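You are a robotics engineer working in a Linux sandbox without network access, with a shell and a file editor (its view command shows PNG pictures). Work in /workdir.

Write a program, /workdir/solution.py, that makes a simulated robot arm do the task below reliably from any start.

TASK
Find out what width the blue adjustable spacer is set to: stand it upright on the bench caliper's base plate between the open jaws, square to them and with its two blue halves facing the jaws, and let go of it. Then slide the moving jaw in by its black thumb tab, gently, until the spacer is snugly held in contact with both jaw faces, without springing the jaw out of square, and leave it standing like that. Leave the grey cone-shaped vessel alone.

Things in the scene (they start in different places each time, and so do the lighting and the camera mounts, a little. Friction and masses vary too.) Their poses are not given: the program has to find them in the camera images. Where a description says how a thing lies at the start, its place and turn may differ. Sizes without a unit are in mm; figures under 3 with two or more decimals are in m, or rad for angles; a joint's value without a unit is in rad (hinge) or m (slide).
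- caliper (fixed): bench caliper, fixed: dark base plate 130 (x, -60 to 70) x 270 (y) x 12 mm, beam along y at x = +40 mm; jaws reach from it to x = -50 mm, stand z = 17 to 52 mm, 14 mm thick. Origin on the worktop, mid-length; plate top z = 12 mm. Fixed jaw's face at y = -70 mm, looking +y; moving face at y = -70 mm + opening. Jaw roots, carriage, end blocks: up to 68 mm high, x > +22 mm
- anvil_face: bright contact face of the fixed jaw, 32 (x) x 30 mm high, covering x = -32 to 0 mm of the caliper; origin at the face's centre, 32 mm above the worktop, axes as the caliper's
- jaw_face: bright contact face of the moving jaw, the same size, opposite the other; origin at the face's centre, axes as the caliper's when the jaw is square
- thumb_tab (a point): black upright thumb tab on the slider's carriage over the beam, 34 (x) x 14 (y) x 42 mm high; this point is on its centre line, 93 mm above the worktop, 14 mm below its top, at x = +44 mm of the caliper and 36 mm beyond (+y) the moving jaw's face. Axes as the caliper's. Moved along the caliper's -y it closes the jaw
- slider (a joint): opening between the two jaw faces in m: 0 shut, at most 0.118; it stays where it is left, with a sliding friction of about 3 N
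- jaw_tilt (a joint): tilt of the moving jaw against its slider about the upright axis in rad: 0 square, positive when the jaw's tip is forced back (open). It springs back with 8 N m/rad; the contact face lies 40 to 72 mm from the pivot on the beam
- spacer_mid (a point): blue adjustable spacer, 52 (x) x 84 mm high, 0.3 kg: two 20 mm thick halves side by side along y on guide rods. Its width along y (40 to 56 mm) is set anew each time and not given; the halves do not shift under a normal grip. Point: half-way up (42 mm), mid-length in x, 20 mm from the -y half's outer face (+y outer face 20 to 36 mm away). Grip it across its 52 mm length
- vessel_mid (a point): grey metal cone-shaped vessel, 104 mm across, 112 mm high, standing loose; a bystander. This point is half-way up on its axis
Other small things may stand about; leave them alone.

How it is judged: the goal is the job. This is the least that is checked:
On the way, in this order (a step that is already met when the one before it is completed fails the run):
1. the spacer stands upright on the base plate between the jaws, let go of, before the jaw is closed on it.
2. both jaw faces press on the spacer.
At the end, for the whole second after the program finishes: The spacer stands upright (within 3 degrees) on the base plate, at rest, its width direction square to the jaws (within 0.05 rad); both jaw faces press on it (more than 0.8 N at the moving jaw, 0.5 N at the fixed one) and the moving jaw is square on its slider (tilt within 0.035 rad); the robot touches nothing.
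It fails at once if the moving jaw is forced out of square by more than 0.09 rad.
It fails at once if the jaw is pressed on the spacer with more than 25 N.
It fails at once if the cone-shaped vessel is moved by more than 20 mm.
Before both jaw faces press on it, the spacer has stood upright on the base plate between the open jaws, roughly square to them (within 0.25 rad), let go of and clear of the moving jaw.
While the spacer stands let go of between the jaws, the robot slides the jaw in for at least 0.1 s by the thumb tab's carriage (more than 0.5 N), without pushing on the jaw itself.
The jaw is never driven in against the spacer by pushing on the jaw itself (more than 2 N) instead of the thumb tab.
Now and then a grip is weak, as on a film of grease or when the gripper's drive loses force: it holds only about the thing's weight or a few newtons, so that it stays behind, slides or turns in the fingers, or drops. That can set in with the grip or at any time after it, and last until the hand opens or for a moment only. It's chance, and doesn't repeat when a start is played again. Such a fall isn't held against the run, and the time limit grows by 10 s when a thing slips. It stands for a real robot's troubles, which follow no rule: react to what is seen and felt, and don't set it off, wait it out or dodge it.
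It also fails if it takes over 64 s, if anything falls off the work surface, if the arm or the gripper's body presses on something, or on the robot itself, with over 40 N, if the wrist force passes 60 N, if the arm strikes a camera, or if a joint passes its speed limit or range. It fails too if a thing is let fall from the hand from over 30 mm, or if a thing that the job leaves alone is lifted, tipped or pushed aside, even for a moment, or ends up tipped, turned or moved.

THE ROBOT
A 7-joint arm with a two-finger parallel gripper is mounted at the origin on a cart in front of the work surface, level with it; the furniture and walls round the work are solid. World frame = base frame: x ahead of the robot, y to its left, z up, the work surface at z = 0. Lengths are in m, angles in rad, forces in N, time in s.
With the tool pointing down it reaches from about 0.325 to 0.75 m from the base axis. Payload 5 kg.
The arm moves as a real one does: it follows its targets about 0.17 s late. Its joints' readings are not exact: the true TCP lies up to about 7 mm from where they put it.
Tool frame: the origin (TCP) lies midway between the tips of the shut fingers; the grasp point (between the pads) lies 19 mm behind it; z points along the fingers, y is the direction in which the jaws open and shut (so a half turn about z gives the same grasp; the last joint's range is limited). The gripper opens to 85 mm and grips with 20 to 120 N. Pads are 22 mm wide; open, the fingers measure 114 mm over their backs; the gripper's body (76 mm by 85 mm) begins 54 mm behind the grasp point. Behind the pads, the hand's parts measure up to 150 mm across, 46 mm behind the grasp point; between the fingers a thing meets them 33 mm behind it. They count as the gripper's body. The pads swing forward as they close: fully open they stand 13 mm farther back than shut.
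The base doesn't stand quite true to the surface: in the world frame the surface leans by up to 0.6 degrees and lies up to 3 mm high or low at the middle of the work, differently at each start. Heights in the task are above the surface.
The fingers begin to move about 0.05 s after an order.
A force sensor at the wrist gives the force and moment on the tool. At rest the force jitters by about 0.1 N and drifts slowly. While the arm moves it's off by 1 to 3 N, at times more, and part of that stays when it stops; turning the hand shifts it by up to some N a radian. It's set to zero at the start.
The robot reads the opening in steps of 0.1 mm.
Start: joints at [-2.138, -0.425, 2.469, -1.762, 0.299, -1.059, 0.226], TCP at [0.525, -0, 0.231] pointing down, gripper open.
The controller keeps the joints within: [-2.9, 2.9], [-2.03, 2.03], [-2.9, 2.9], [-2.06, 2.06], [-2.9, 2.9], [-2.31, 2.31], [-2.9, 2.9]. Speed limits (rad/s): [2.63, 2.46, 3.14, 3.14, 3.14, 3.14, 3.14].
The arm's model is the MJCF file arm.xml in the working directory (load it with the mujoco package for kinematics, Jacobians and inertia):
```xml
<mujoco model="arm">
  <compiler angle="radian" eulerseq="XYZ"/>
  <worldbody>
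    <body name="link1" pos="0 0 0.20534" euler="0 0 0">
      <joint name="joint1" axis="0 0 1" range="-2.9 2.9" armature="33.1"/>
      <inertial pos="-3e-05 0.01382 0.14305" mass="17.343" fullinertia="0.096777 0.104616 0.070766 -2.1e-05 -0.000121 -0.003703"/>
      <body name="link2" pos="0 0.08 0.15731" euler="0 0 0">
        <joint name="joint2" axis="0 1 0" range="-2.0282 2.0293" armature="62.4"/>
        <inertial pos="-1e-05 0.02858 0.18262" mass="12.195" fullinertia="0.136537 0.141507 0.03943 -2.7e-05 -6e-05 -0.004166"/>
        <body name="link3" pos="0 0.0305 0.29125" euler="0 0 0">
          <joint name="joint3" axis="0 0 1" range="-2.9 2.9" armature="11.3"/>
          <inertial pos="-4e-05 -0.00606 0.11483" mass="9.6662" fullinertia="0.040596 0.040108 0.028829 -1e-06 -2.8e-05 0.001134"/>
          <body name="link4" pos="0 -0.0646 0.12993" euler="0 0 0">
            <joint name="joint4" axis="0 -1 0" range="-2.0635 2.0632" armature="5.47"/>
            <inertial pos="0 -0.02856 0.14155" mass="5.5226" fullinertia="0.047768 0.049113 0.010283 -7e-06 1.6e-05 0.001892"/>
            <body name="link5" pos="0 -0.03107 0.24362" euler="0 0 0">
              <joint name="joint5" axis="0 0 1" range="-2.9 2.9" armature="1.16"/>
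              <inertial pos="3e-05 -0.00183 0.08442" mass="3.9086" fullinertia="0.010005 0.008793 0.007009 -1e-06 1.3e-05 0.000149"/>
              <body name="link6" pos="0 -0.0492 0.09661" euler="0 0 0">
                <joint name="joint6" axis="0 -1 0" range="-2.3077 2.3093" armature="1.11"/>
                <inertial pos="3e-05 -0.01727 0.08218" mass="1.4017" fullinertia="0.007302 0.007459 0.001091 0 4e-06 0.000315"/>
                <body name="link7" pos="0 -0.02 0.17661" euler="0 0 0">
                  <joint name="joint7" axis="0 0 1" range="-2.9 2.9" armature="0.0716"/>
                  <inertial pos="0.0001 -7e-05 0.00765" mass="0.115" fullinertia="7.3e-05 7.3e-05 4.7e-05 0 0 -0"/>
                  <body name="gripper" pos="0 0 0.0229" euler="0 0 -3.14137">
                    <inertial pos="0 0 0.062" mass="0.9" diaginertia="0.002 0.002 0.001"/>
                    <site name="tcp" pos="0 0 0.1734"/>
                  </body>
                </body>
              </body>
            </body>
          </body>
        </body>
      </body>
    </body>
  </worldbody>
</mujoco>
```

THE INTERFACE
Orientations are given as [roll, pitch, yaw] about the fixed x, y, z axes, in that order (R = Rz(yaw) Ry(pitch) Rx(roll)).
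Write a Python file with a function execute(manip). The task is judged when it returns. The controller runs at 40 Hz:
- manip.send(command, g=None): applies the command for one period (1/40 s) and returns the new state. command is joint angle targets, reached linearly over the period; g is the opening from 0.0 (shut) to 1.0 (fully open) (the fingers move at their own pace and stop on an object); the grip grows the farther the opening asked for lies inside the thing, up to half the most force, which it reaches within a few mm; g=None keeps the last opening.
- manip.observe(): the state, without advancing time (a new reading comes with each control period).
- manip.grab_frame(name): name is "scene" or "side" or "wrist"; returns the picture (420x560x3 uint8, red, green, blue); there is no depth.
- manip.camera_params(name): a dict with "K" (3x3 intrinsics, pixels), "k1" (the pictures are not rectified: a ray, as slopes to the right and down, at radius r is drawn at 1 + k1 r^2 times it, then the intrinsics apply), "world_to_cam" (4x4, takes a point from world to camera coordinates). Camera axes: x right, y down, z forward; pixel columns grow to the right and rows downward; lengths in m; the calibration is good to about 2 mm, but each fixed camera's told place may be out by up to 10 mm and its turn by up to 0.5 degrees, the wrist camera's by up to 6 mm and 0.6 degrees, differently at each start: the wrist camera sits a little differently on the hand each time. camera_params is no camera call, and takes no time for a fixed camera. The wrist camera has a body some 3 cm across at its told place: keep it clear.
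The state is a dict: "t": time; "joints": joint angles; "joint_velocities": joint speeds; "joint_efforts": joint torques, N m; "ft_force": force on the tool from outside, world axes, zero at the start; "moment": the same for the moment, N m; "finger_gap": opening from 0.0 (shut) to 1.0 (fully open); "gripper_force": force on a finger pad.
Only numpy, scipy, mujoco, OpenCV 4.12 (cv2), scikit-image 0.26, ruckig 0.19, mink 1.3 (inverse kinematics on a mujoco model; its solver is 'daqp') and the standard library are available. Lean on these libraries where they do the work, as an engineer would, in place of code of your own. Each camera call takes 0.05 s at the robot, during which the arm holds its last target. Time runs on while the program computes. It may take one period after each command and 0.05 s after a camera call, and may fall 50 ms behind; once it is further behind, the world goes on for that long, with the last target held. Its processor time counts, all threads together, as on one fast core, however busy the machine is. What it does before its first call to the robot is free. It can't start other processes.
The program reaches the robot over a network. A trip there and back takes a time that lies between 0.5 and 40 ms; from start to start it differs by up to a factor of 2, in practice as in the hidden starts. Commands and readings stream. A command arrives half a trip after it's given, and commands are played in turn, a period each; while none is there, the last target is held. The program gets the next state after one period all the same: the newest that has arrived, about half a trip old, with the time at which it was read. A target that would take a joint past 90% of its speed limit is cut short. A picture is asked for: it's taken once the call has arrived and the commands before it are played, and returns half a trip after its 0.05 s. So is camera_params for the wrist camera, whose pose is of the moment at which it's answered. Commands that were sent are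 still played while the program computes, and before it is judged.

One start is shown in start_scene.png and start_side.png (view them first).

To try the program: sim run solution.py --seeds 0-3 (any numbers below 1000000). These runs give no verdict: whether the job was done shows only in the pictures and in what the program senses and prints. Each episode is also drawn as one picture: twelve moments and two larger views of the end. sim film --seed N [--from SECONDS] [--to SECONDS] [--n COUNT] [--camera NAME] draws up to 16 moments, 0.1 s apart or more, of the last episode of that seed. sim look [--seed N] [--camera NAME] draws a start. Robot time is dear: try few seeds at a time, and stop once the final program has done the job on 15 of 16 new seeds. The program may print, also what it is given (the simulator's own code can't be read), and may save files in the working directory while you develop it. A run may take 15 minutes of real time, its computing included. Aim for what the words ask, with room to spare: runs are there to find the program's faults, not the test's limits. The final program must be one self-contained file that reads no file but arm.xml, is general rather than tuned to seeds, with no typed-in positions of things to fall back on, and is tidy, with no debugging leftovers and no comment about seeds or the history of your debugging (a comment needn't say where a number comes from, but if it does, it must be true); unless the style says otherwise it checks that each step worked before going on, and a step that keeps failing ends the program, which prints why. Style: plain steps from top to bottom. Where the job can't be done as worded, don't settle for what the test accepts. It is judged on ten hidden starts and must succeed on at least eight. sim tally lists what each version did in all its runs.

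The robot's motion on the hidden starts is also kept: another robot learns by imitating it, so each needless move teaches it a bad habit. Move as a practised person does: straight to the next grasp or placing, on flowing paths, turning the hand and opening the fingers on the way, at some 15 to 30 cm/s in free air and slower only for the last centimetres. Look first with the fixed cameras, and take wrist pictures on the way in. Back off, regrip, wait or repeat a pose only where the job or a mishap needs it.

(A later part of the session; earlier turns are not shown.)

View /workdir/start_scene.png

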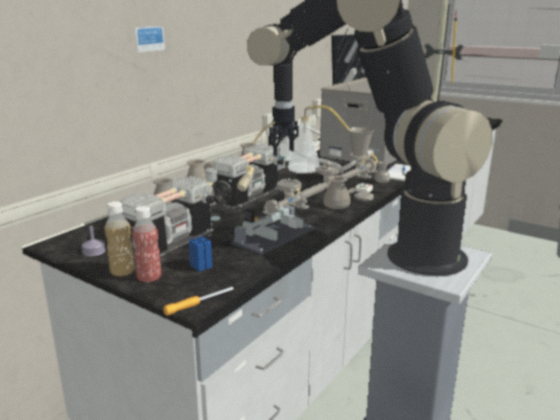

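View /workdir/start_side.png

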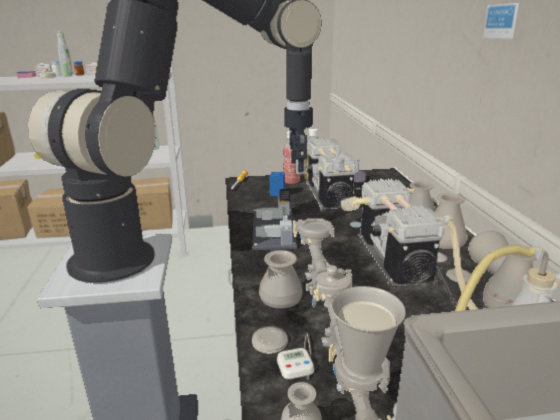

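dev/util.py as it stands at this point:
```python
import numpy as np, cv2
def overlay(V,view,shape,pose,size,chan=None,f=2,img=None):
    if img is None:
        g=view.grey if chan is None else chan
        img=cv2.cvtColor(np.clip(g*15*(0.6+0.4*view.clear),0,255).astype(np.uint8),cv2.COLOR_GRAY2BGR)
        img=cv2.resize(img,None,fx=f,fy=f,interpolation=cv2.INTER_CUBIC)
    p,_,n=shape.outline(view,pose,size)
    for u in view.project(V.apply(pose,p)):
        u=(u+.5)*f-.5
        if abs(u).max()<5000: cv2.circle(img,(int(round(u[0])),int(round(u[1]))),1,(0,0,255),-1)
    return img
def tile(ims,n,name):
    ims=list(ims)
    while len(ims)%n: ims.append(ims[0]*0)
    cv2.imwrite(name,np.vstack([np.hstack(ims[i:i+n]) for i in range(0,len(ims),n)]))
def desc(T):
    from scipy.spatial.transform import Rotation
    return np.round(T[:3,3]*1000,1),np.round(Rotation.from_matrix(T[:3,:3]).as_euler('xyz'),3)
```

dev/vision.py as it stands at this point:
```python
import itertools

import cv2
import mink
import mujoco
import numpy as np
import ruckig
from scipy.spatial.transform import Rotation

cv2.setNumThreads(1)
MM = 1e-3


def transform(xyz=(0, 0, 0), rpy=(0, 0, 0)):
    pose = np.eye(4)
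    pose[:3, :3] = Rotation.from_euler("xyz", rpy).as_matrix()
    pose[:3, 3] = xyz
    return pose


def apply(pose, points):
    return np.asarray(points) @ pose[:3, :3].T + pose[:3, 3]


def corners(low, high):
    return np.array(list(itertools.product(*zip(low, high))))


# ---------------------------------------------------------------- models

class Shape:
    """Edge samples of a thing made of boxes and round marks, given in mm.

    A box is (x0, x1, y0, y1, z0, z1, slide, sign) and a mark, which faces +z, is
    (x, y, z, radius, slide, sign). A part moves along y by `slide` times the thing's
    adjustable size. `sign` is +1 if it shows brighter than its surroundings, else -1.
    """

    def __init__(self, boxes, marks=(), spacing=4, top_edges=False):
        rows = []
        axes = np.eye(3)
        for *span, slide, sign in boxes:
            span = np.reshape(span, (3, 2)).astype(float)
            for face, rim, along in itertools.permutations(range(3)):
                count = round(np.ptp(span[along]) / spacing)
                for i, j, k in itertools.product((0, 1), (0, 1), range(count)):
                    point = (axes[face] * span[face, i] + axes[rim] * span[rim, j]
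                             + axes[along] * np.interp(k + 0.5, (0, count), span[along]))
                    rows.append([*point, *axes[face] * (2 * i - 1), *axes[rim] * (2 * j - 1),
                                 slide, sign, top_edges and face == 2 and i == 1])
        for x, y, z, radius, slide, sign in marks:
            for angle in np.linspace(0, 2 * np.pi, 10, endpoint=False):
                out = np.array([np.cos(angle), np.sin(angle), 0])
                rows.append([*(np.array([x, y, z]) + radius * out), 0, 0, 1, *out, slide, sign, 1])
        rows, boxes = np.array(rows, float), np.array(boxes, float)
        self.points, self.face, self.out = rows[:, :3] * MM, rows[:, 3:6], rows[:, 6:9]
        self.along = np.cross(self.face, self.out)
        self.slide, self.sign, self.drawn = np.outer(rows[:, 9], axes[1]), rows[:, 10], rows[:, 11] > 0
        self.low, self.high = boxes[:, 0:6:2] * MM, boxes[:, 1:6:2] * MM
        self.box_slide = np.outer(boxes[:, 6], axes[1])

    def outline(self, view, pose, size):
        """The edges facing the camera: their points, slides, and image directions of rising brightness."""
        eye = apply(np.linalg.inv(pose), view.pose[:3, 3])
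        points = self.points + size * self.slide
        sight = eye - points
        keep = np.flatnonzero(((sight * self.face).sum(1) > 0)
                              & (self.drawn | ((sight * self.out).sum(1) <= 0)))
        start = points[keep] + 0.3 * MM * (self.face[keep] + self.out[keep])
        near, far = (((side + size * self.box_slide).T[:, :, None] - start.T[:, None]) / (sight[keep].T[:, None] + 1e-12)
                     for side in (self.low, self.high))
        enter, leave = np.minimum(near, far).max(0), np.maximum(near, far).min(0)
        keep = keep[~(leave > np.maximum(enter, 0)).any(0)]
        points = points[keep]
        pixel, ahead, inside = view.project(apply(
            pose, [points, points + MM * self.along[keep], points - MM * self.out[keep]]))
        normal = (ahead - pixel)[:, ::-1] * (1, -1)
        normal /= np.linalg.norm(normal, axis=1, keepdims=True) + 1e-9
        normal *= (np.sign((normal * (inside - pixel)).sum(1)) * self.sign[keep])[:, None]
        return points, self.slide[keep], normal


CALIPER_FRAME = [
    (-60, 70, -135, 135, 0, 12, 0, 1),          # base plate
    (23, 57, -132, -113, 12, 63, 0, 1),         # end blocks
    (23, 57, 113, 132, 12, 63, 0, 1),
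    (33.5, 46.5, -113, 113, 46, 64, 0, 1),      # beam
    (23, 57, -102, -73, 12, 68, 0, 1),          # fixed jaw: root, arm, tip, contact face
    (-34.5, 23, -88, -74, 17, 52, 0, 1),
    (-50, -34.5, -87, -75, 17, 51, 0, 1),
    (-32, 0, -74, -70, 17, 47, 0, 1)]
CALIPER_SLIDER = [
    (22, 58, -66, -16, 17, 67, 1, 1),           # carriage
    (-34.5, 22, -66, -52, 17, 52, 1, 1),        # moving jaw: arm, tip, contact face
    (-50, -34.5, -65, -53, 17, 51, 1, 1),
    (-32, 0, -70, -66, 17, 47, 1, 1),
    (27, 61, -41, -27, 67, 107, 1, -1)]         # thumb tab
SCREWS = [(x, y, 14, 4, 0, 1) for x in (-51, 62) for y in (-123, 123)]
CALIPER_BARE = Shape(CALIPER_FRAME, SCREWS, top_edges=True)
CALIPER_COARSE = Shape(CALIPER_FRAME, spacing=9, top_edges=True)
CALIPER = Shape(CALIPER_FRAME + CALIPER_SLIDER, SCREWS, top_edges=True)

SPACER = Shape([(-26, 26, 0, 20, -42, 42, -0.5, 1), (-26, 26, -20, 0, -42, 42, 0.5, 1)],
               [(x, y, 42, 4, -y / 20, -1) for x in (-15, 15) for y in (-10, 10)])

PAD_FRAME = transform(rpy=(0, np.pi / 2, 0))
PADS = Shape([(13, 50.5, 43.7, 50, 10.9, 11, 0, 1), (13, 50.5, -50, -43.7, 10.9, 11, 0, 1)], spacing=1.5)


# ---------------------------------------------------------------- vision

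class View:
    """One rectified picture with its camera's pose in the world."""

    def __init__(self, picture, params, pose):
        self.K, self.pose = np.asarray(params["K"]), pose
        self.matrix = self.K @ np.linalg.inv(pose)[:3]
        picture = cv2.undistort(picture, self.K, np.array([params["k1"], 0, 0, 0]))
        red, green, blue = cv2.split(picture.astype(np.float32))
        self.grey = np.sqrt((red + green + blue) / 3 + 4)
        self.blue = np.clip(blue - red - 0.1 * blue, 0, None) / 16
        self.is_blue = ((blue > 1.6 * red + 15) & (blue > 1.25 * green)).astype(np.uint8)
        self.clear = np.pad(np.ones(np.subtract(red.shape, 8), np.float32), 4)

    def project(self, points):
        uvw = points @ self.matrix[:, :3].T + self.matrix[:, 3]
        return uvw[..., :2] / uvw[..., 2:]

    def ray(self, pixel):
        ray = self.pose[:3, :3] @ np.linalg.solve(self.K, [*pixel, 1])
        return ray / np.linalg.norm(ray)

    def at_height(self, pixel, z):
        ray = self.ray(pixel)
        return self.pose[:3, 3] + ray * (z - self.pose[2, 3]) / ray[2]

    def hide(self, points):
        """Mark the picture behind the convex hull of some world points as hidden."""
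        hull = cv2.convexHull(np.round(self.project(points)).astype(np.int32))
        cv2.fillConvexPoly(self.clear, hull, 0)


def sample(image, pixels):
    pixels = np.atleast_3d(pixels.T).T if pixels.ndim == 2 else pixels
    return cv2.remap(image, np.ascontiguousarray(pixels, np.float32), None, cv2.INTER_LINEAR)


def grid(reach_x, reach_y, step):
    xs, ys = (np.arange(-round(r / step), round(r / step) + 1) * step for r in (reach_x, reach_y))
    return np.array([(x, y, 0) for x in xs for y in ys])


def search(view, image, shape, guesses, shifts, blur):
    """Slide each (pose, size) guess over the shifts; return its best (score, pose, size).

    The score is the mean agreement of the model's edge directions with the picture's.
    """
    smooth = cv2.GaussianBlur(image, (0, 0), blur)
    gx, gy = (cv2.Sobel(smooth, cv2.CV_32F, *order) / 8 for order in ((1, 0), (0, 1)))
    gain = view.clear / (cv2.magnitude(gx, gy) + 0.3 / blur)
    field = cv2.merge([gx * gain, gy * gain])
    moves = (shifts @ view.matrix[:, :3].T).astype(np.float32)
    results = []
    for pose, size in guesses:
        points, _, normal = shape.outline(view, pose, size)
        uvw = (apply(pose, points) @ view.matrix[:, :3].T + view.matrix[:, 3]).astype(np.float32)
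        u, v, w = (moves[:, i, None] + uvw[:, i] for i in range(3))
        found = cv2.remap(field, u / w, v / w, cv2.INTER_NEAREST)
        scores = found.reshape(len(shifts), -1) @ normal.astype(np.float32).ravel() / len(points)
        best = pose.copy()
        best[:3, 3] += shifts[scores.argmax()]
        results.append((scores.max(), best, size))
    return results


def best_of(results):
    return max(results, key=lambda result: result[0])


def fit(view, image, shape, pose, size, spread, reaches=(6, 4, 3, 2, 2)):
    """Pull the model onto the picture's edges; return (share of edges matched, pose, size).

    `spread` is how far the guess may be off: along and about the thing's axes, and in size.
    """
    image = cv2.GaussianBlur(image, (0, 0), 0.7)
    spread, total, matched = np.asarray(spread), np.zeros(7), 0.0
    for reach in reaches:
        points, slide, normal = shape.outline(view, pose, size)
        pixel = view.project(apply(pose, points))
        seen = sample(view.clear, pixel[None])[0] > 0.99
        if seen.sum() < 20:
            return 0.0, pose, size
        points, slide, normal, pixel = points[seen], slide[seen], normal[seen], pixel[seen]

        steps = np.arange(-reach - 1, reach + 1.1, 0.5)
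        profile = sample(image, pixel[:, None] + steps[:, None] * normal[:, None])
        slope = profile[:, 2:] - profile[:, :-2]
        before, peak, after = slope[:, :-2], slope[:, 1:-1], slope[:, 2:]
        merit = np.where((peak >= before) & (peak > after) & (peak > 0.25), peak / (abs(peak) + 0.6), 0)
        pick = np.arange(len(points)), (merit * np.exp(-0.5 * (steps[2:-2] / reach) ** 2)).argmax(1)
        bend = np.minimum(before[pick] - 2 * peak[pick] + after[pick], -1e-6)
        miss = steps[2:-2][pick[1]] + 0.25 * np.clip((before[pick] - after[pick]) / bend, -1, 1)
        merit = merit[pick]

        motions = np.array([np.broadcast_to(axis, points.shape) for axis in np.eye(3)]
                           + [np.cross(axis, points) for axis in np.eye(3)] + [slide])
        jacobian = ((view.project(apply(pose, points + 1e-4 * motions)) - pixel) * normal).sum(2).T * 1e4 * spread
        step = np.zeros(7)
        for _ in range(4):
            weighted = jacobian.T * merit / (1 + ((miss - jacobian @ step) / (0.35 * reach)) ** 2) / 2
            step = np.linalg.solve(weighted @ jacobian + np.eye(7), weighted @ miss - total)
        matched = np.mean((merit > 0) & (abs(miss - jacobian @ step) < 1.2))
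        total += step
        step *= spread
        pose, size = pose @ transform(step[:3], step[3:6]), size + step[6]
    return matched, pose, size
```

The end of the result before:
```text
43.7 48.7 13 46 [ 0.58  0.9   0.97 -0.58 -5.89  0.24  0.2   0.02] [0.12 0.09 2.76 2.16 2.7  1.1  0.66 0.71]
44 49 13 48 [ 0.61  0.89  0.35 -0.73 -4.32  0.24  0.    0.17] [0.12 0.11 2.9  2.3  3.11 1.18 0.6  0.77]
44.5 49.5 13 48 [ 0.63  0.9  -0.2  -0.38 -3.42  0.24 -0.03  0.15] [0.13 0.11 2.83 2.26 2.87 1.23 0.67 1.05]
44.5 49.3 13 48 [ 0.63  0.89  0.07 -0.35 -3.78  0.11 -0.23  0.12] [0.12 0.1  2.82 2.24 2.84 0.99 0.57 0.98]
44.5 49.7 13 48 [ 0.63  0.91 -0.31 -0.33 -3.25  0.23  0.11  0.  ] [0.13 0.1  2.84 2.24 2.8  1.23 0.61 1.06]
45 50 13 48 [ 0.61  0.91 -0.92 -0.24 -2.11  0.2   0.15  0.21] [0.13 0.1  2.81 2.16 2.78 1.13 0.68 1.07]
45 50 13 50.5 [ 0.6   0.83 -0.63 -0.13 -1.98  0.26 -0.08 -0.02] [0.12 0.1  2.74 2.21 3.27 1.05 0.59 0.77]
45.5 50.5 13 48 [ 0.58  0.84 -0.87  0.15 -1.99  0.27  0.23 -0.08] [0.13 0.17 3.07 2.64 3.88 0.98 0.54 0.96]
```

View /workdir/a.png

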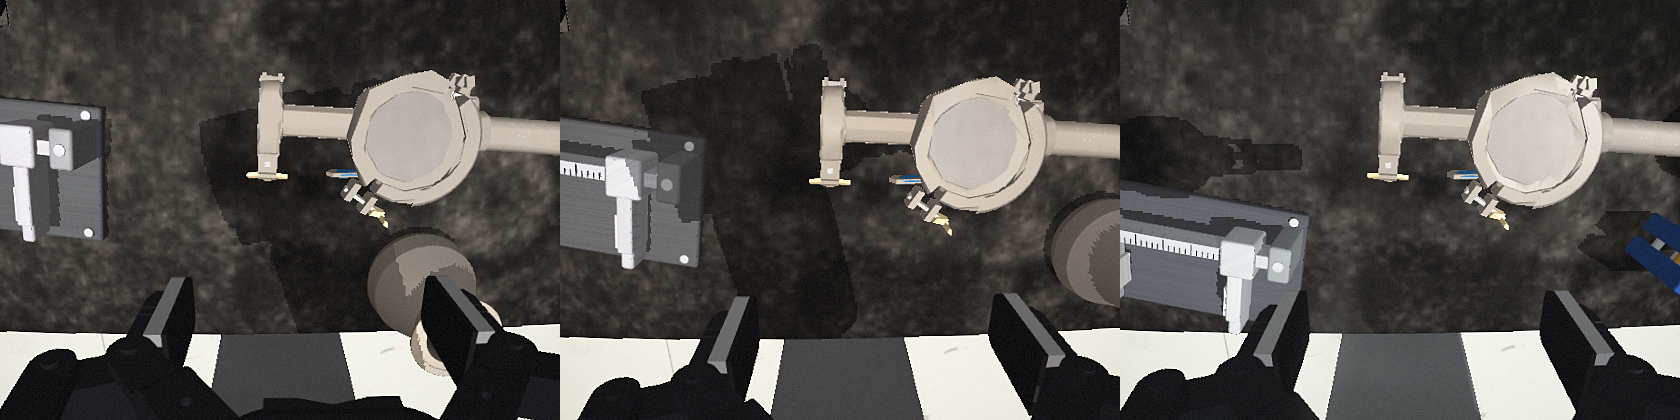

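```bash
cd /workdir; cat > dev/probe2.py <<'E'
import pickle,glob
def execute(manip):
    s=manip.observe()
    d={c:(manip.grab_frame(c),manip.camera_params(c)) for c in ('scene','side','wrist')};d['s']=s
    import time;pickle.dump(d,open('data/start_%d.pkl'%time.time_ns(),'wb'))
E
for s in 59 29 0 1 2 10 13 14 36 50 57 41; do sim run dev/probe2.py --seeds $s | head -1; f=$(ls data/start_*.pkl); mv $f data/s$s.pkl; done; python -c "
import cv2,numpy as np,pickle
D=[pickle.load(open(f'data/s{s}.pkl','rb')) for s in (59,29,50,57)]
cv2.imwrite('a.png',np.vstack([np.hstack([cv2.resize(d['scene'][0][160:330,60:400,::-1],None,fx=2.5,fy=2.5),cv2.resize(d['side'][0][140:310,190:400,::-1],None,fx=2.5,fy=2.5)]) for d in D]))"
```

View /workdir/a.png

```text
seed 59: ran (1.52 s, 0.07 s of it while the program computed)
seed 29: ran (1.46 s)
seed 0: ran (1.47 s)
seed 1: ran (1.47 s)
seed 2: ran (1.46 s)
seed 10: ran (1.47 s)
seed 13: ran (1.47 s)
seed 14: ran (1.47 s)
seed 36: ran (1.47 s)
seed 50: ran (1.47 s)
seed 57: ran (1.47 s)
seed 41: ran (1.47 s)
```

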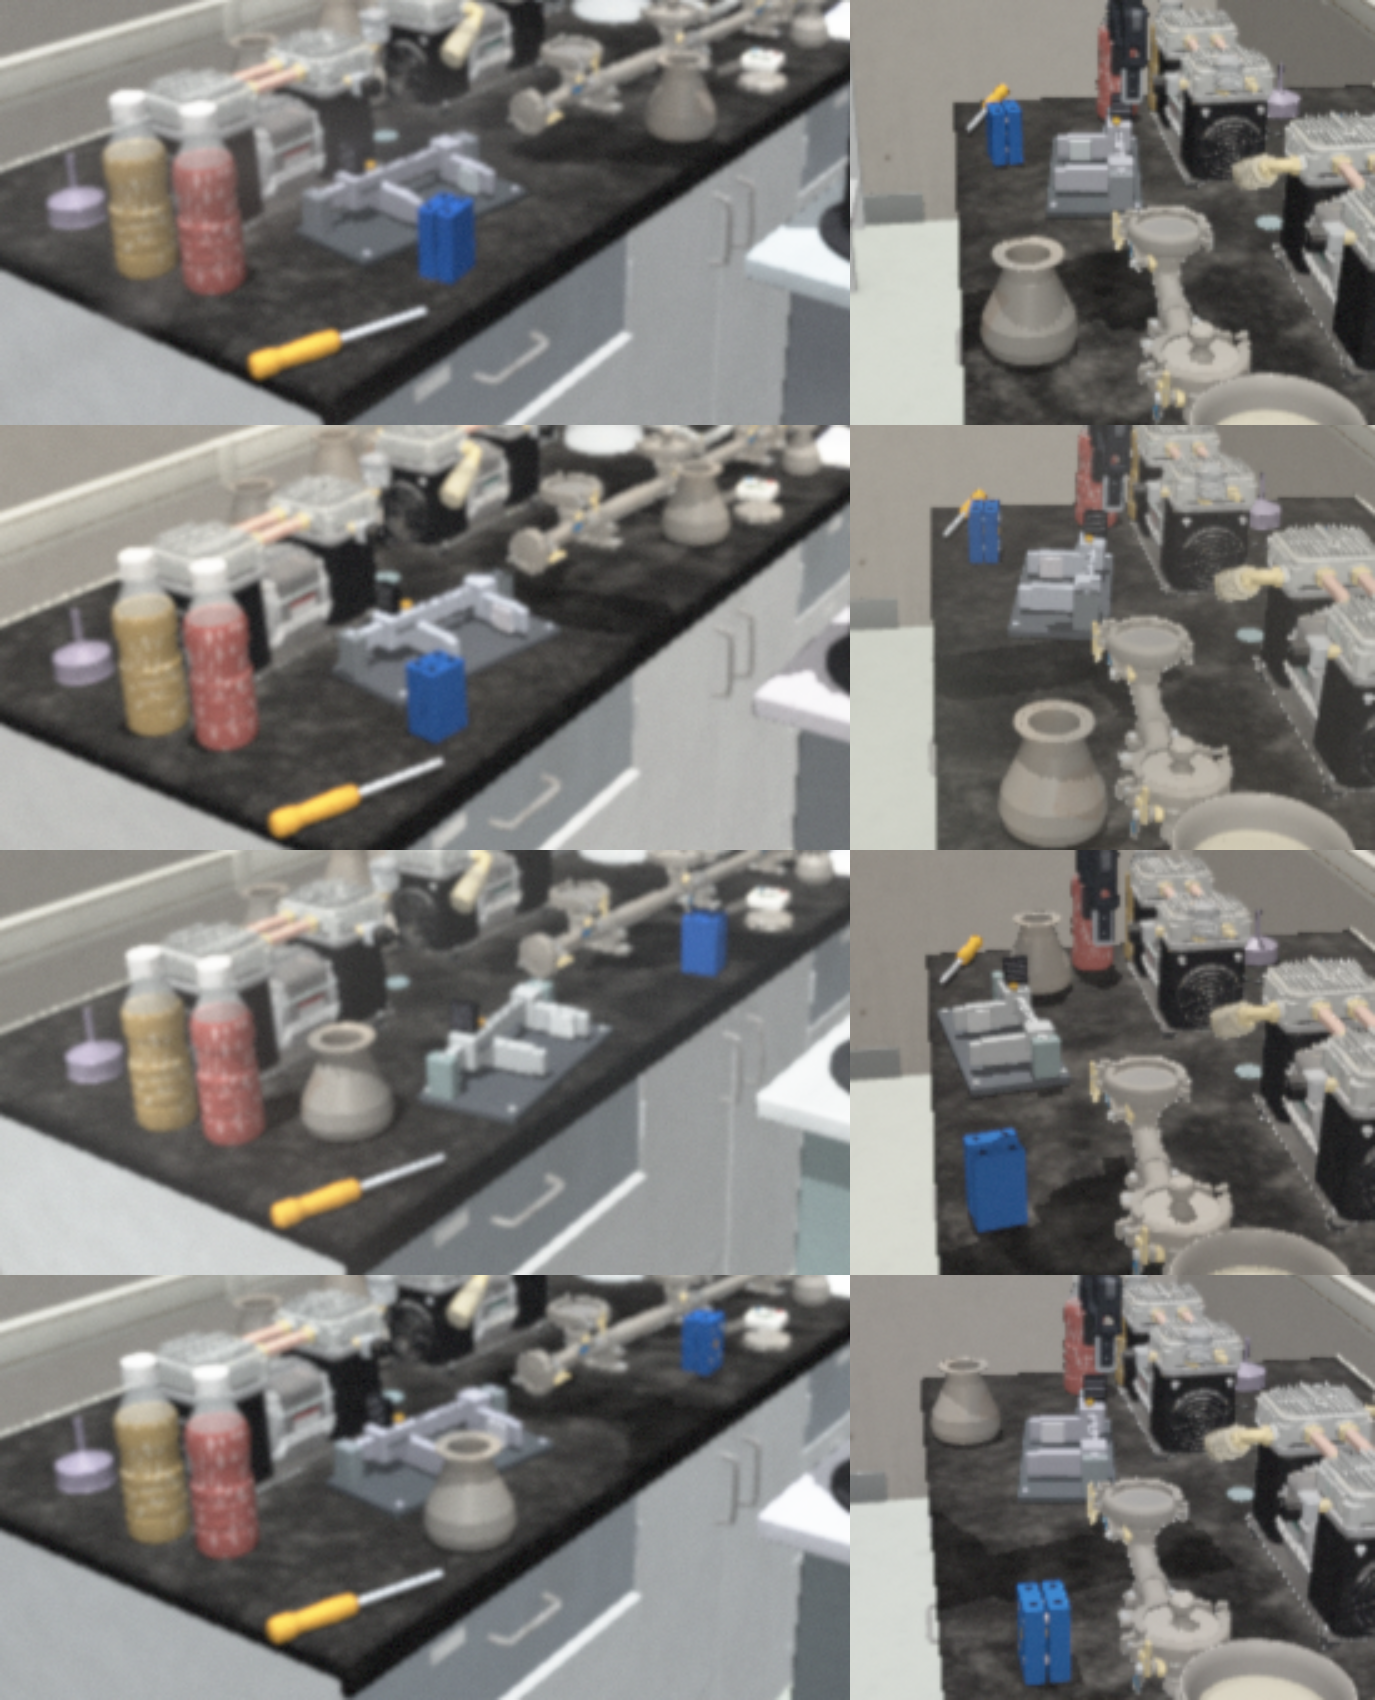

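```bash
cd /workdir; python - <<'E'
import re
s=open('dev/vision.py').read()
a=s.index('def search(');b=s.index('def fit(')
s=s[:a]+'''def scores(view, image, shape, guesses, shifts, blur):
    """How well the model's edge directions agree with the picture's, per (pose, size) guess and shift."""
    smooth = cv2.GaussianBlur(image, (0, 0), blur)
    gx, gy = (cv2.Sobel(smooth, cv2.CV_32F, *order) / 8 for order in ((1, 0), (0, 1)))
    gain = view.clear / (cv2.magnitude(gx, gy) + 0.3 / blur)
    field = cv2.merge([gx * gain, gy * gain])
    moves = (shifts.reshape(-1, 3) @ view.matrix[:, :3].T).astype(np.float32)
    table = []
    for pose, size in guesses:
        points, _, normal = shape.outline(view, pose, size)
        uvw = (apply(pose, points) @ view.matrix[:, :3].T + view.matrix[:, 3]).astype(np.float32)
        u, v, w = (moves[:, i, None] + uvw[:, i] for i in range(3))
        found = cv2.remap(field, u / w, v / w, cv2.INTER_NEAREST).reshape(len(moves), -1)
        table.append(found @ normal.astype(np.float32).ravel() / len(points))
    return np.reshape(table, (len(guesses), *shifts.shape[:-1]))


def best(table, guesses, shifts):
    """The (pose, size) that scored highest."""
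    guess, *shift = np.unravel_index(table.argmax(), table.shape)
    pose, size = guesses[guess]
    return transform(shifts[tuple(shift)]) @ pose, size


'''+s[b:]
a=s.index('def grid(');b=s.index('def scores(')
s=s[:a]+'''def grid(reach, step):
    """Shifts within +-reach (x, y, z) of zero."""
    ranges = [np.arange(-round(r / step), round(r / step) + 1) * step for r in reach]
    return np.stack(np.meshgrid(*ranges, indexing="ij"), -1)


'''+s[b:]
s=s.replace("    pixels = np.atleast_3d(pixels.T).T if pixels.ndim == 2 else pixels\n","")
s=s.replace("(13, 50.5, 43.7, 50, 10.9, 11, 0, 1), (13, 50.5, -50, -43.7, 10.9, 11, 0, 1)","(15.5, 50.5, 44.5, 49.7, 10.9, 11, 0, 1), (15.5, 50.5, -49.7, -44.5, 10.9, 11, 0, 1)")
open('dev/vision.py','w').write(s)
E
cat > dev/t3.py <<'E'
import sys,pickle,time;sys.path.insert(0,'dev')
import vision as V
from vision import *
from util import *
from scipy.ndimage import maximum_filter
np.set_printoptions(precision=2,suppress=True,linewidth=200)
ims=[]
for sd in (59,29,0,1,2,10,13,14,36,50,57,41):
    d=pickle.load(open(f'data/s{sd}.pkl','rb'))
    vs=[View(*d[c],np.linalg.inv(d[c][1]['world_to_cam'])) for c in ('scene','side','wrist')];vs[2].clear[285:]=0
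    G=[(transform((.5,.15,0),(0,0,a)),.1) for a in np.arange(-.56,.57,.08)];S=grid((.13,.26,0),.0065)
    S2=Shape(CALIPER_FRAME+CALIPER_SLIDER,spacing=14,top_edges=True)
    t=time.process_time()
    T=[scores(v,v.grey,S2,G,S,b) for v,b in zip(vs,(1,1,3))]
    tot=sum(maximum_filter(x,(1,5,5,1)) for x in T[:2])+T[2]
    t=time.process_time()-t
    print(sd,round(t,2),end=' ')
    for x in T+[tot]:
        P,_=best(x,G,S);print('%.2f'%x.max(),desc(P)[0][:2],desc(P)[1][2],end=' | ')
    i=np.unravel_index(tot.argmax(),tot.shape);tot[:,max(i[1]-5,0):i[1]+6,max(i[2]-5,0):i[2]+6]=0
    q,P,_=fit(vs[2],vs[2].grey,CALIPER_BARE,P,0,[.01,.01,.004,.005,.005,.05,0],(8,6,4,3,2));print('2nd %.2f q %.2f'%(tot.max(),q),*desc(P))
    # spacer
    G=None;TT=[]
    t=time.process_time()
    for v in vs[:2]:
        n,lab,st,ce=cv2.connectedComponentsWithStats(cv2.morphologyEx(v.is_blue,cv2.MORPH_CLOSE,np.ones((5,5))))
        c=[(st[k,4],v.at_height(ce[k],.042)) for k in range(1,n) if v.ray(ce[k])[2]<-.1]
        a,p=max(c,key=lambda c:c[0])
        G=[(transform(p,(0,0,a)),w) for a in np.arange(0,np.pi,np.pi/18) for w in (.042,.048,.054)];S=grid((.009,.009,.0),.0015)
        S=grid((.006,.006,0),.001)@v.pose[:3,:3].T
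        x=scores(v,v.blue,SPACER,G,S,.7).reshape(len(G),-1).max(1);TT.append(x)
        print('     ',a,p*1000,[int(k[0]) for k in c],x.argmax()//3*10,x.argmax()%3,x.max())
        u=v.project(p).astype(int);ims.append(cv2.resize(d['scene' if v is vs[0] else 'side'][0][u[1]-25:u[1]+25,u[0]-25:u[0]+25,::-1],None,fx=5,fy=5,interpolation=cv2.INTER_CUBIC))
    x=sum(TT);print('      yaw',x.argmax()//3*10,x.argmax()%3,x.reshape(-1,3).max(1),time.process_time()-t)
tile(ims,6,'a.png')
E
OMP_NUM_THREADS=1 python dev/t3.py
```

View /workdir/a.png

```text
59 0.36 0.28 [506.5 312.5] -0.08 | 0.39 [532.5 306. ] -0.16 | 0.19 [519.5 312.5] -0.08 | 0.86 [519.5 312.5] -0.08 | 2nd 0.46 q 0.46 [525.6 313.3  -2.3] [ 0.    0.   -0.13]
      728 [393.34 398.84  42.  ] [728] 30 0 0.47050136
      344 [415.8  392.18  42.  ] [344] 170 0 0.51316684
      yaw 170 0 [0.93 0.93 0.93 0.88 0.79 0.86 0.84 0.8  0.77 0.83 0.91 0.79 0.71 0.58 0.7  0.79 0.86 0.94] 0.05010165200000005
29 0.27 0.35 [513. 254.] -0.16 | 0.35 [513.  273.5] -0.16 | 0.24 [500. 280.] -0.16 | 0.83 [500.  273.5] -0.16 | 2nd 0.62 q 0.56 [503.5 277.4   0.5] [ 0.    0.   -0.17]
      740 [419.98 411.61  42.  ] [740] 60 0 0.47071978
      261 [411.22 422.74  42.  ] [261, 1] 0 0 0.4087487
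      yaw 80 0 [0.84 0.77 0.78 0.76 0.69 0.79 0.79 0.74 0.85 0.81 0.69 0.66 0.58 0.51 0.58 0.69 0.77 0.81] 0.048022608999999994
0 0.26 0.27 [441.5 234.5] -0.4 | 0.43 [454.5 234.5] -0.32 | 0.20 [441.5 234.5] -0.24 | 0.89 [448.  234.5] -0.32 | 2nd 0.53 q 0.67 [446.8 235.4  -3. ] [ 0.    0.   -0.27]
      394 [ 362.82 -193.27   42.  ] [394] 30 0 0.54453146
      1115 [ 383.78 -209.09   42.  ] [1115, 1, 8] 40 2 0.5496707
      yaw 40 2 [0.77 0.81 0.84 1.05 1.05 0.88 0.72 0.69 0.54 0.53 0.64 0.61 0.77 0.87 0.78 0.73 0.71 0.71] 0.048234376999999995
1 0.25 0.33 [513. 241.] 0.16 | 0.41 [526. 202.] 0.08 | 0.32 [519.5 234.5] 0.16 | 0.88 [519.5 234.5] 0.16 | 2nd 0.77 q 0.63 [518.4 234.4  -1.7] [0.   0.   0.14]
      411 [ 370.44 -251.97   42.  ] [411] 40 0 0.5306261
      1152 [ 379.22 -290.69   42.  ] [1152] 50 1 0.58724546
      yaw 50 1 [0.8  0.83 0.85 0.9  0.99 1.07 0.9  0.73 0.68 0.57 0.61 0.58 0.68 0.86 0.9  0.85 0.8  0.83] 0.04782825199999996
2 0.27 0.30 [428.5 202. ] -0.24 | 0.42 [454.5 169.5] -0.24 | 0.36 [448. 163.] -0.24 | 0.89 [448. 163.] -0.24 | 2nd 0.71 q 0.56 [449.7 163.2  -5.8] [ 0.    0.01 -0.25]
      381 [ 393.85 -101.92   42.  ] [381] 120 2 0.5152325
      970 [ 431.66 -158.68   42.  ] [970, 3] 120 1 0.5055042
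      yaw 120 2 [0.72 0.79 0.87 0.96 0.9  0.76 0.66 0.59 0.5  0.54 0.65 0.88 1.02 0.81 0.65 0.65 0.68 0.67] 0.04796751099999996
10 0.28 0.31 [441.5 150. ] -0.24 | 0.33 [448.  169.5] -0.24 | 0.39 [448.  156.5] -0.24 | 1.04 [448.  156.5] -0.24 | 2nd 0.52 q 0.51 [445.9 156.5  -5.4] [ 0.    0.01 -0.22]
      647 [542.02 368.52  42.  ] [647] 20 0 0.49264243
      200 [553.16 450.91  42.  ] [200] 170 1 0.3060611
      yaw 20 0 [0.64 0.67 0.71 0.69 0.59 0.63 0.65 0.65 0.55 0.55 0.58 0.59 0.51 0.44 0.5  0.6  0.67 0.71] 0.046940653000000054
13 0.27 0.26 [474.  182.5] -0.16 | 0.35 [474. 202.] -0.16 | 0.37 [474. 202.] -0.16 | 0.96 [474. 202.] -0.16 | 2nd 0.57 q 0.68 [476.5 200.7  -1.1] [ 0.    0.01 -0.17]
      449 [ 456.83 -164.92   42.  ] [449] 90 2 0.4864036
      672 [ 456.87 -145.66   42.  ] [672, 3] 90 2 0.6415782
      yaw 90 2 [0.98 0.9  0.77 0.7  0.7  0.73 0.7  0.69 1.05 1.13 0.82 0.58 0.46 0.47 0.63 0.73 0.83 0.92] 0.047615988
14 0.28 0.25 [545.5 182.5] 0.16 | 0.28 [545.5 137. ] 0.08 | 0.32 [558.5 163. ] 0.08 | 0.76 [558.5 163. ] 0.08 | 2nd 0.57 q 0.69 [554.9 161.8  -1.1] [ 0.  -0.   0.1]
      654 [560.65 384.02  42.  ] [654] 160 1 0.48283505
      363 [552.73 352.83  42.  ] [363, 3, 1] 0 0 0.49163908
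      yaw 160 1 [0.84 0.85 0.84 0.81 0.77 0.77 0.82 0.83 0.77 0.76 0.77 0.75 0.66 0.57 0.71 0.84 0.95 0.88] 0.046952643000000016
36 0.27 0.30 [428.5  46. ] -0.08 | 0.29 [441.5  39.5] -0.08 | 0.34 [454.5  33. ] -0.08 | 0.87 [454.5  33. ] -0.08 | 2nd 0.50 q 0.47 [451.3  33.2  -3.8] [ 0.   0.  -0.1]
      519 [464.09 312.27  42.  ] [519] 130 1 0.5846088
      482 [471.33 319.63  42.  ] [482] 10 0 0.46293104
      yaw 130 1 [0.72 0.8  0.79 0.87 0.94 0.86 0.73 0.64 0.58 0.53 0.59 0.73 0.86 1.04 0.82 0.74 0.71 0.73] 0.04858524200000014
50 0.27 0.41 [422. 254.] 0.16 | 0.46 [415.5 234.5] 0.16 | 0.23 [422. 254.] 0.16 | 1.07 [422. 254.] 0.16 | 2nd 0.71 q 0.61 [420.7 257.8  -6.1] [0.01 0.   0.14]
      422 [ 394.8  -155.56   42.  ] [422] 10 0 0.54035413
      911 [ 388.44 -171.21   42.  ] [911, 1, 2] 10 1 0.5404856
      yaw 10 1 [1.01 1.07 0.95 0.83 0.81 0.79 0.79 0.76 0.69 0.72 0.87 0.74 0.65 0.68 0.74 0.83 0.9  0.94] 0.04559345200000031
57 0.3 0.29 [506.5 254. ] -0.16 | 0.42 [526.  273.5] -0.16 | 0.22 [526. 280.] -0.16 | 0.83 [519.5 273.5] -0.08 | 2nd 0.67 q 0.54 [526.6 275.8   0.4] [ 0.    0.   -0.14]
      388 [ 421.47 -255.43   42.  ] [388] 40 0 0.51374656
      820 [ 435.1 -228.8   42. ] [820, 4, 6] 90 0 0.5926749
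      yaw 90 0 [0.93 0.86 0.82 0.84 0.85 0.82 0.75 0.74 0.87 1.04 0.86 0.64 0.55 0.71 0.81 0.84 0.84 0.96] 0.04749795599999995
41 0.3 0.37 [428.5 221.5] 0.08 | 0.44 [428.5 234.5] 0.08 | 0.22 [428.5 234.5] 0.08 | 1.03 [428.5 234.5] 0.08 | 2nd 0.65 q 0.56 [428.9 237.1  -1.2] [0.   0.   0.08]
      296 [ 457.58 -148.45   42.  ] [296] 40 0 0.412566
      698 [ 452.87 -127.83   42.  ] [698, 2, 1] 80 1 0.625444
      yaw 80 1 [0.82 0.69 0.7  0.66 0.7  0.61 0.64 0.73 1.   0.79 0.71 0.48 0.43 0.57 0.61 0.64 0.75 0.88] 0.04824431100000037
```

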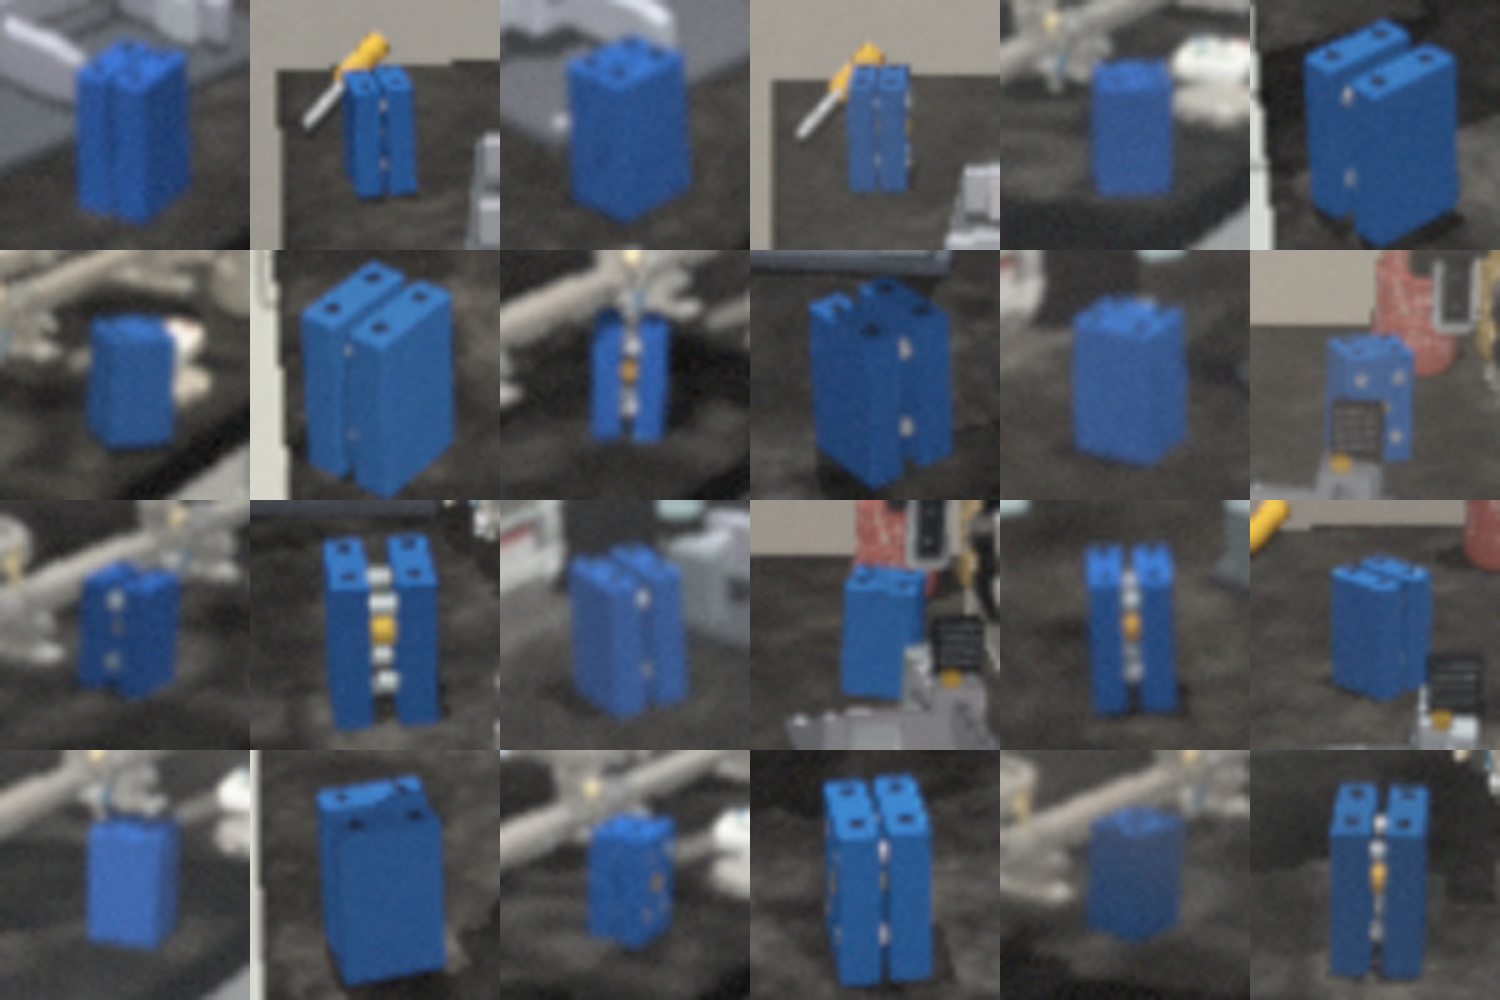

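```bash
cd /workdir; cat > dev/t4.py <<'E'
import sys,pickle,time;sys.path.insert(0,'dev')
import vision as V
from vision import *
from util import *
np.set_printoptions(precision=2,suppress=True,linewidth=200)
s,l=pickle.load(open('data/p1.pkl','rb'));W=[x for x in s if x['name']=='wrist'];w=W[0];C=np.linalg.inv(w['p']['world_to_cam']);M=np.linalg.inv(w['T'])@C
def pads(v,S):
    G=[(PAD_FRAME,0)];Sh=grid((.008,.007,.009),.001)
    P,_=best(scores(v,v.grey,S,G,Sh,1.5),G,Sh)
    q,P,_=fit(v,v.grey,S,P,0,[.005]*3+[.004]*3+[0]);return q,P@np.linalg.inv(PAD_FRAME)
for w in W[:10]:
    q,H=pads(View(w['im'],w['p'],M),PADS);print(q,*desc(H))
M2=np.linalg.inv(H)@M;ims=[]
for w in W[10:]:
    h=w['s']['finger_gap']*42.5
    S=Shape([(0,35,h+2,h+7.2,10.9,11,0,1),(0,35,-h-7.2,-h-2,10.9,11,0,1)],spacing=1.5);v=View(w['im'],w['p'],M2)
    q,H=pads(v,S);print('h',h,q,*desc(H));ims.append(overlay(V,v,S,H@PAD_FRAME,0))
for w in W[:8]:
    v=View(w['im'],w['p'],w['T']@M2);v.clear[285:]=0
    q,P,o=fit(v,v.grey,CALIPER,transform((.444,.04,-.003),(0,0,-.02)),.094,[.01,.01,.01,.01,.01,.05,.005],(10,8,6,4,3,2,2));print('cal %.2f'%q,*desc(P),o*1000)
    if w is W[3] or w is W[6]: ims.append(overlay(V,v,CALIPER,P,o))
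for w in W[8:11]:
    t=time.process_time()
    v=View(w['im'],w['p'],w['T']@M2)
    p=v.at_height(np.argwhere(v.is_blue).mean(0)[::-1],.05);p[2]=.042
    G=[(transform(p,(0,0,a)),w) for a in np.arange(0,np.pi,np.pi/18) for w in (.042,.048,.054)];S=grid((.012,.012,.0),.003)
    x=scores(v,v.blue,SPACER,G,S,3);P,o=best(x,G,S);print(p*1000,x.reshape(18,-1).max(1))
    q,P,o=fit(v,v.blue,SPACER,P,o,[.01,.01,.008,.01,.01,.1,.005],(10,8,6,4,3,2));print('sp %.2f'%q,*desc(P),o*1000,time.process_time()-t)
    if w is not W[8]: ims.append(overlay(V,v,SPACER,P,o,v.blue*2))
tile([i[:,200:900] for i in ims],3,'a.png')
E
OMP_NUM_THREADS=1 python dev/t4.py
```

View /workdir/a.png

```text
0.8846153846153846 [ 0.1  0.5 -2.8] [ 0. -0. -0.]
0.8846153846153846 [ 0.1  0.4 -2.9] [ 0. -0. -0.]
0.9615384615384616 [ 0.1  0.4 -2.9] [ 0. -0. -0.]
0.8653846153846154 [ 0.1  0.5 -2.9] [ 0. -0. -0.]
0.8653846153846154 [ 0.1  0.5 -2.9] [ 0. -0. -0.]
0.8653846153846154 [ 0.1  0.5 -2.9] [ 0. -0. -0.]
0.9038461538461539 [ 0.1  0.4 -2.9] [ 0. -0. -0.]
0.8173076923076923 [ 0.1  0.5 -2.9] [ 0. -0. -0.]
0.9615384615384616 [ 0.1  0.4 -2.8] [ 0. -0. -0.]
0.9615384615384616 [ 0.1  0.4 -2.9] [ 0. -0. -0.]
h 25.473126463700233 0.9615384615384616 [-0.4  0.  -4.8] [ 0. -0.  0.]
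h 0.0 0.75 [-2.9  0.3  3. ] [0. 0. 0.]
cal 0.50 [444.4  39.8  -5.6] [ 0.01  0.   -0.02] 93.93060598520707
cal 0.66 [447.1  46.5  -3.2] [ 0.03 -0.01 -0.03] 94.13761309481788
cal 0.62 [445.1  39.   -7.8] [ 0.01 -0.   -0.03] 95.24118136221745
cal 0.70 [445.7  39.   -6.6] [ 0.01 -0.01 -0.03] 95.60077727290711
cal 0.63 [445.6  38.6  -7.5] [ 0.01 -0.01 -0.03] 95.51598781942316
cal 0.61 [444.   38.7  -6.6] [-0.   -0.   -0.03] 92.68544473440768
cal 0.64 [444.   36.6  -7.5] [ 0.01 -0.01 -0.03] 95.64123443108325
cal 0.66 [444.4  40.1  -7.5] [ 0.01 -0.   -0.03] 94.08739946704824
[487.01 380.35  42.  ] [0.28 0.24 0.3  0.32 0.31 0.51 0.62 0.4  0.36 0.38 0.31 0.27 0.3  0.3  0.35 0.64 0.42 0.36]
sp 0.95 [487.  381.8  35.9] [-0.02  0.    2.6 ] 47.89049599970857 0.02975439499999999
[486.43 379.53  42.  ] [0.27 0.23 0.28 0.3  0.3  0.46 0.63 0.38 0.35 0.38 0.31 0.27 0.3  0.28 0.39 0.71 0.41 0.32]
sp 0.94 [487.1 381.   36.6] [-0.02  0.    2.59] 47.8847431815138 0.029332621000000003
[490.26 379.25  42.  ] [0.26 0.27 0.32 0.34 0.28 0.43 0.48 0.33 0.28 0.3  0.28 0.21 0.31 0.25 0.38 0.61 0.29 0.28]
sp 0.84 [487.8 382.   36.8] [-0.02  0.01  2.58] 47.855120633464004 0.032162314999999886
```

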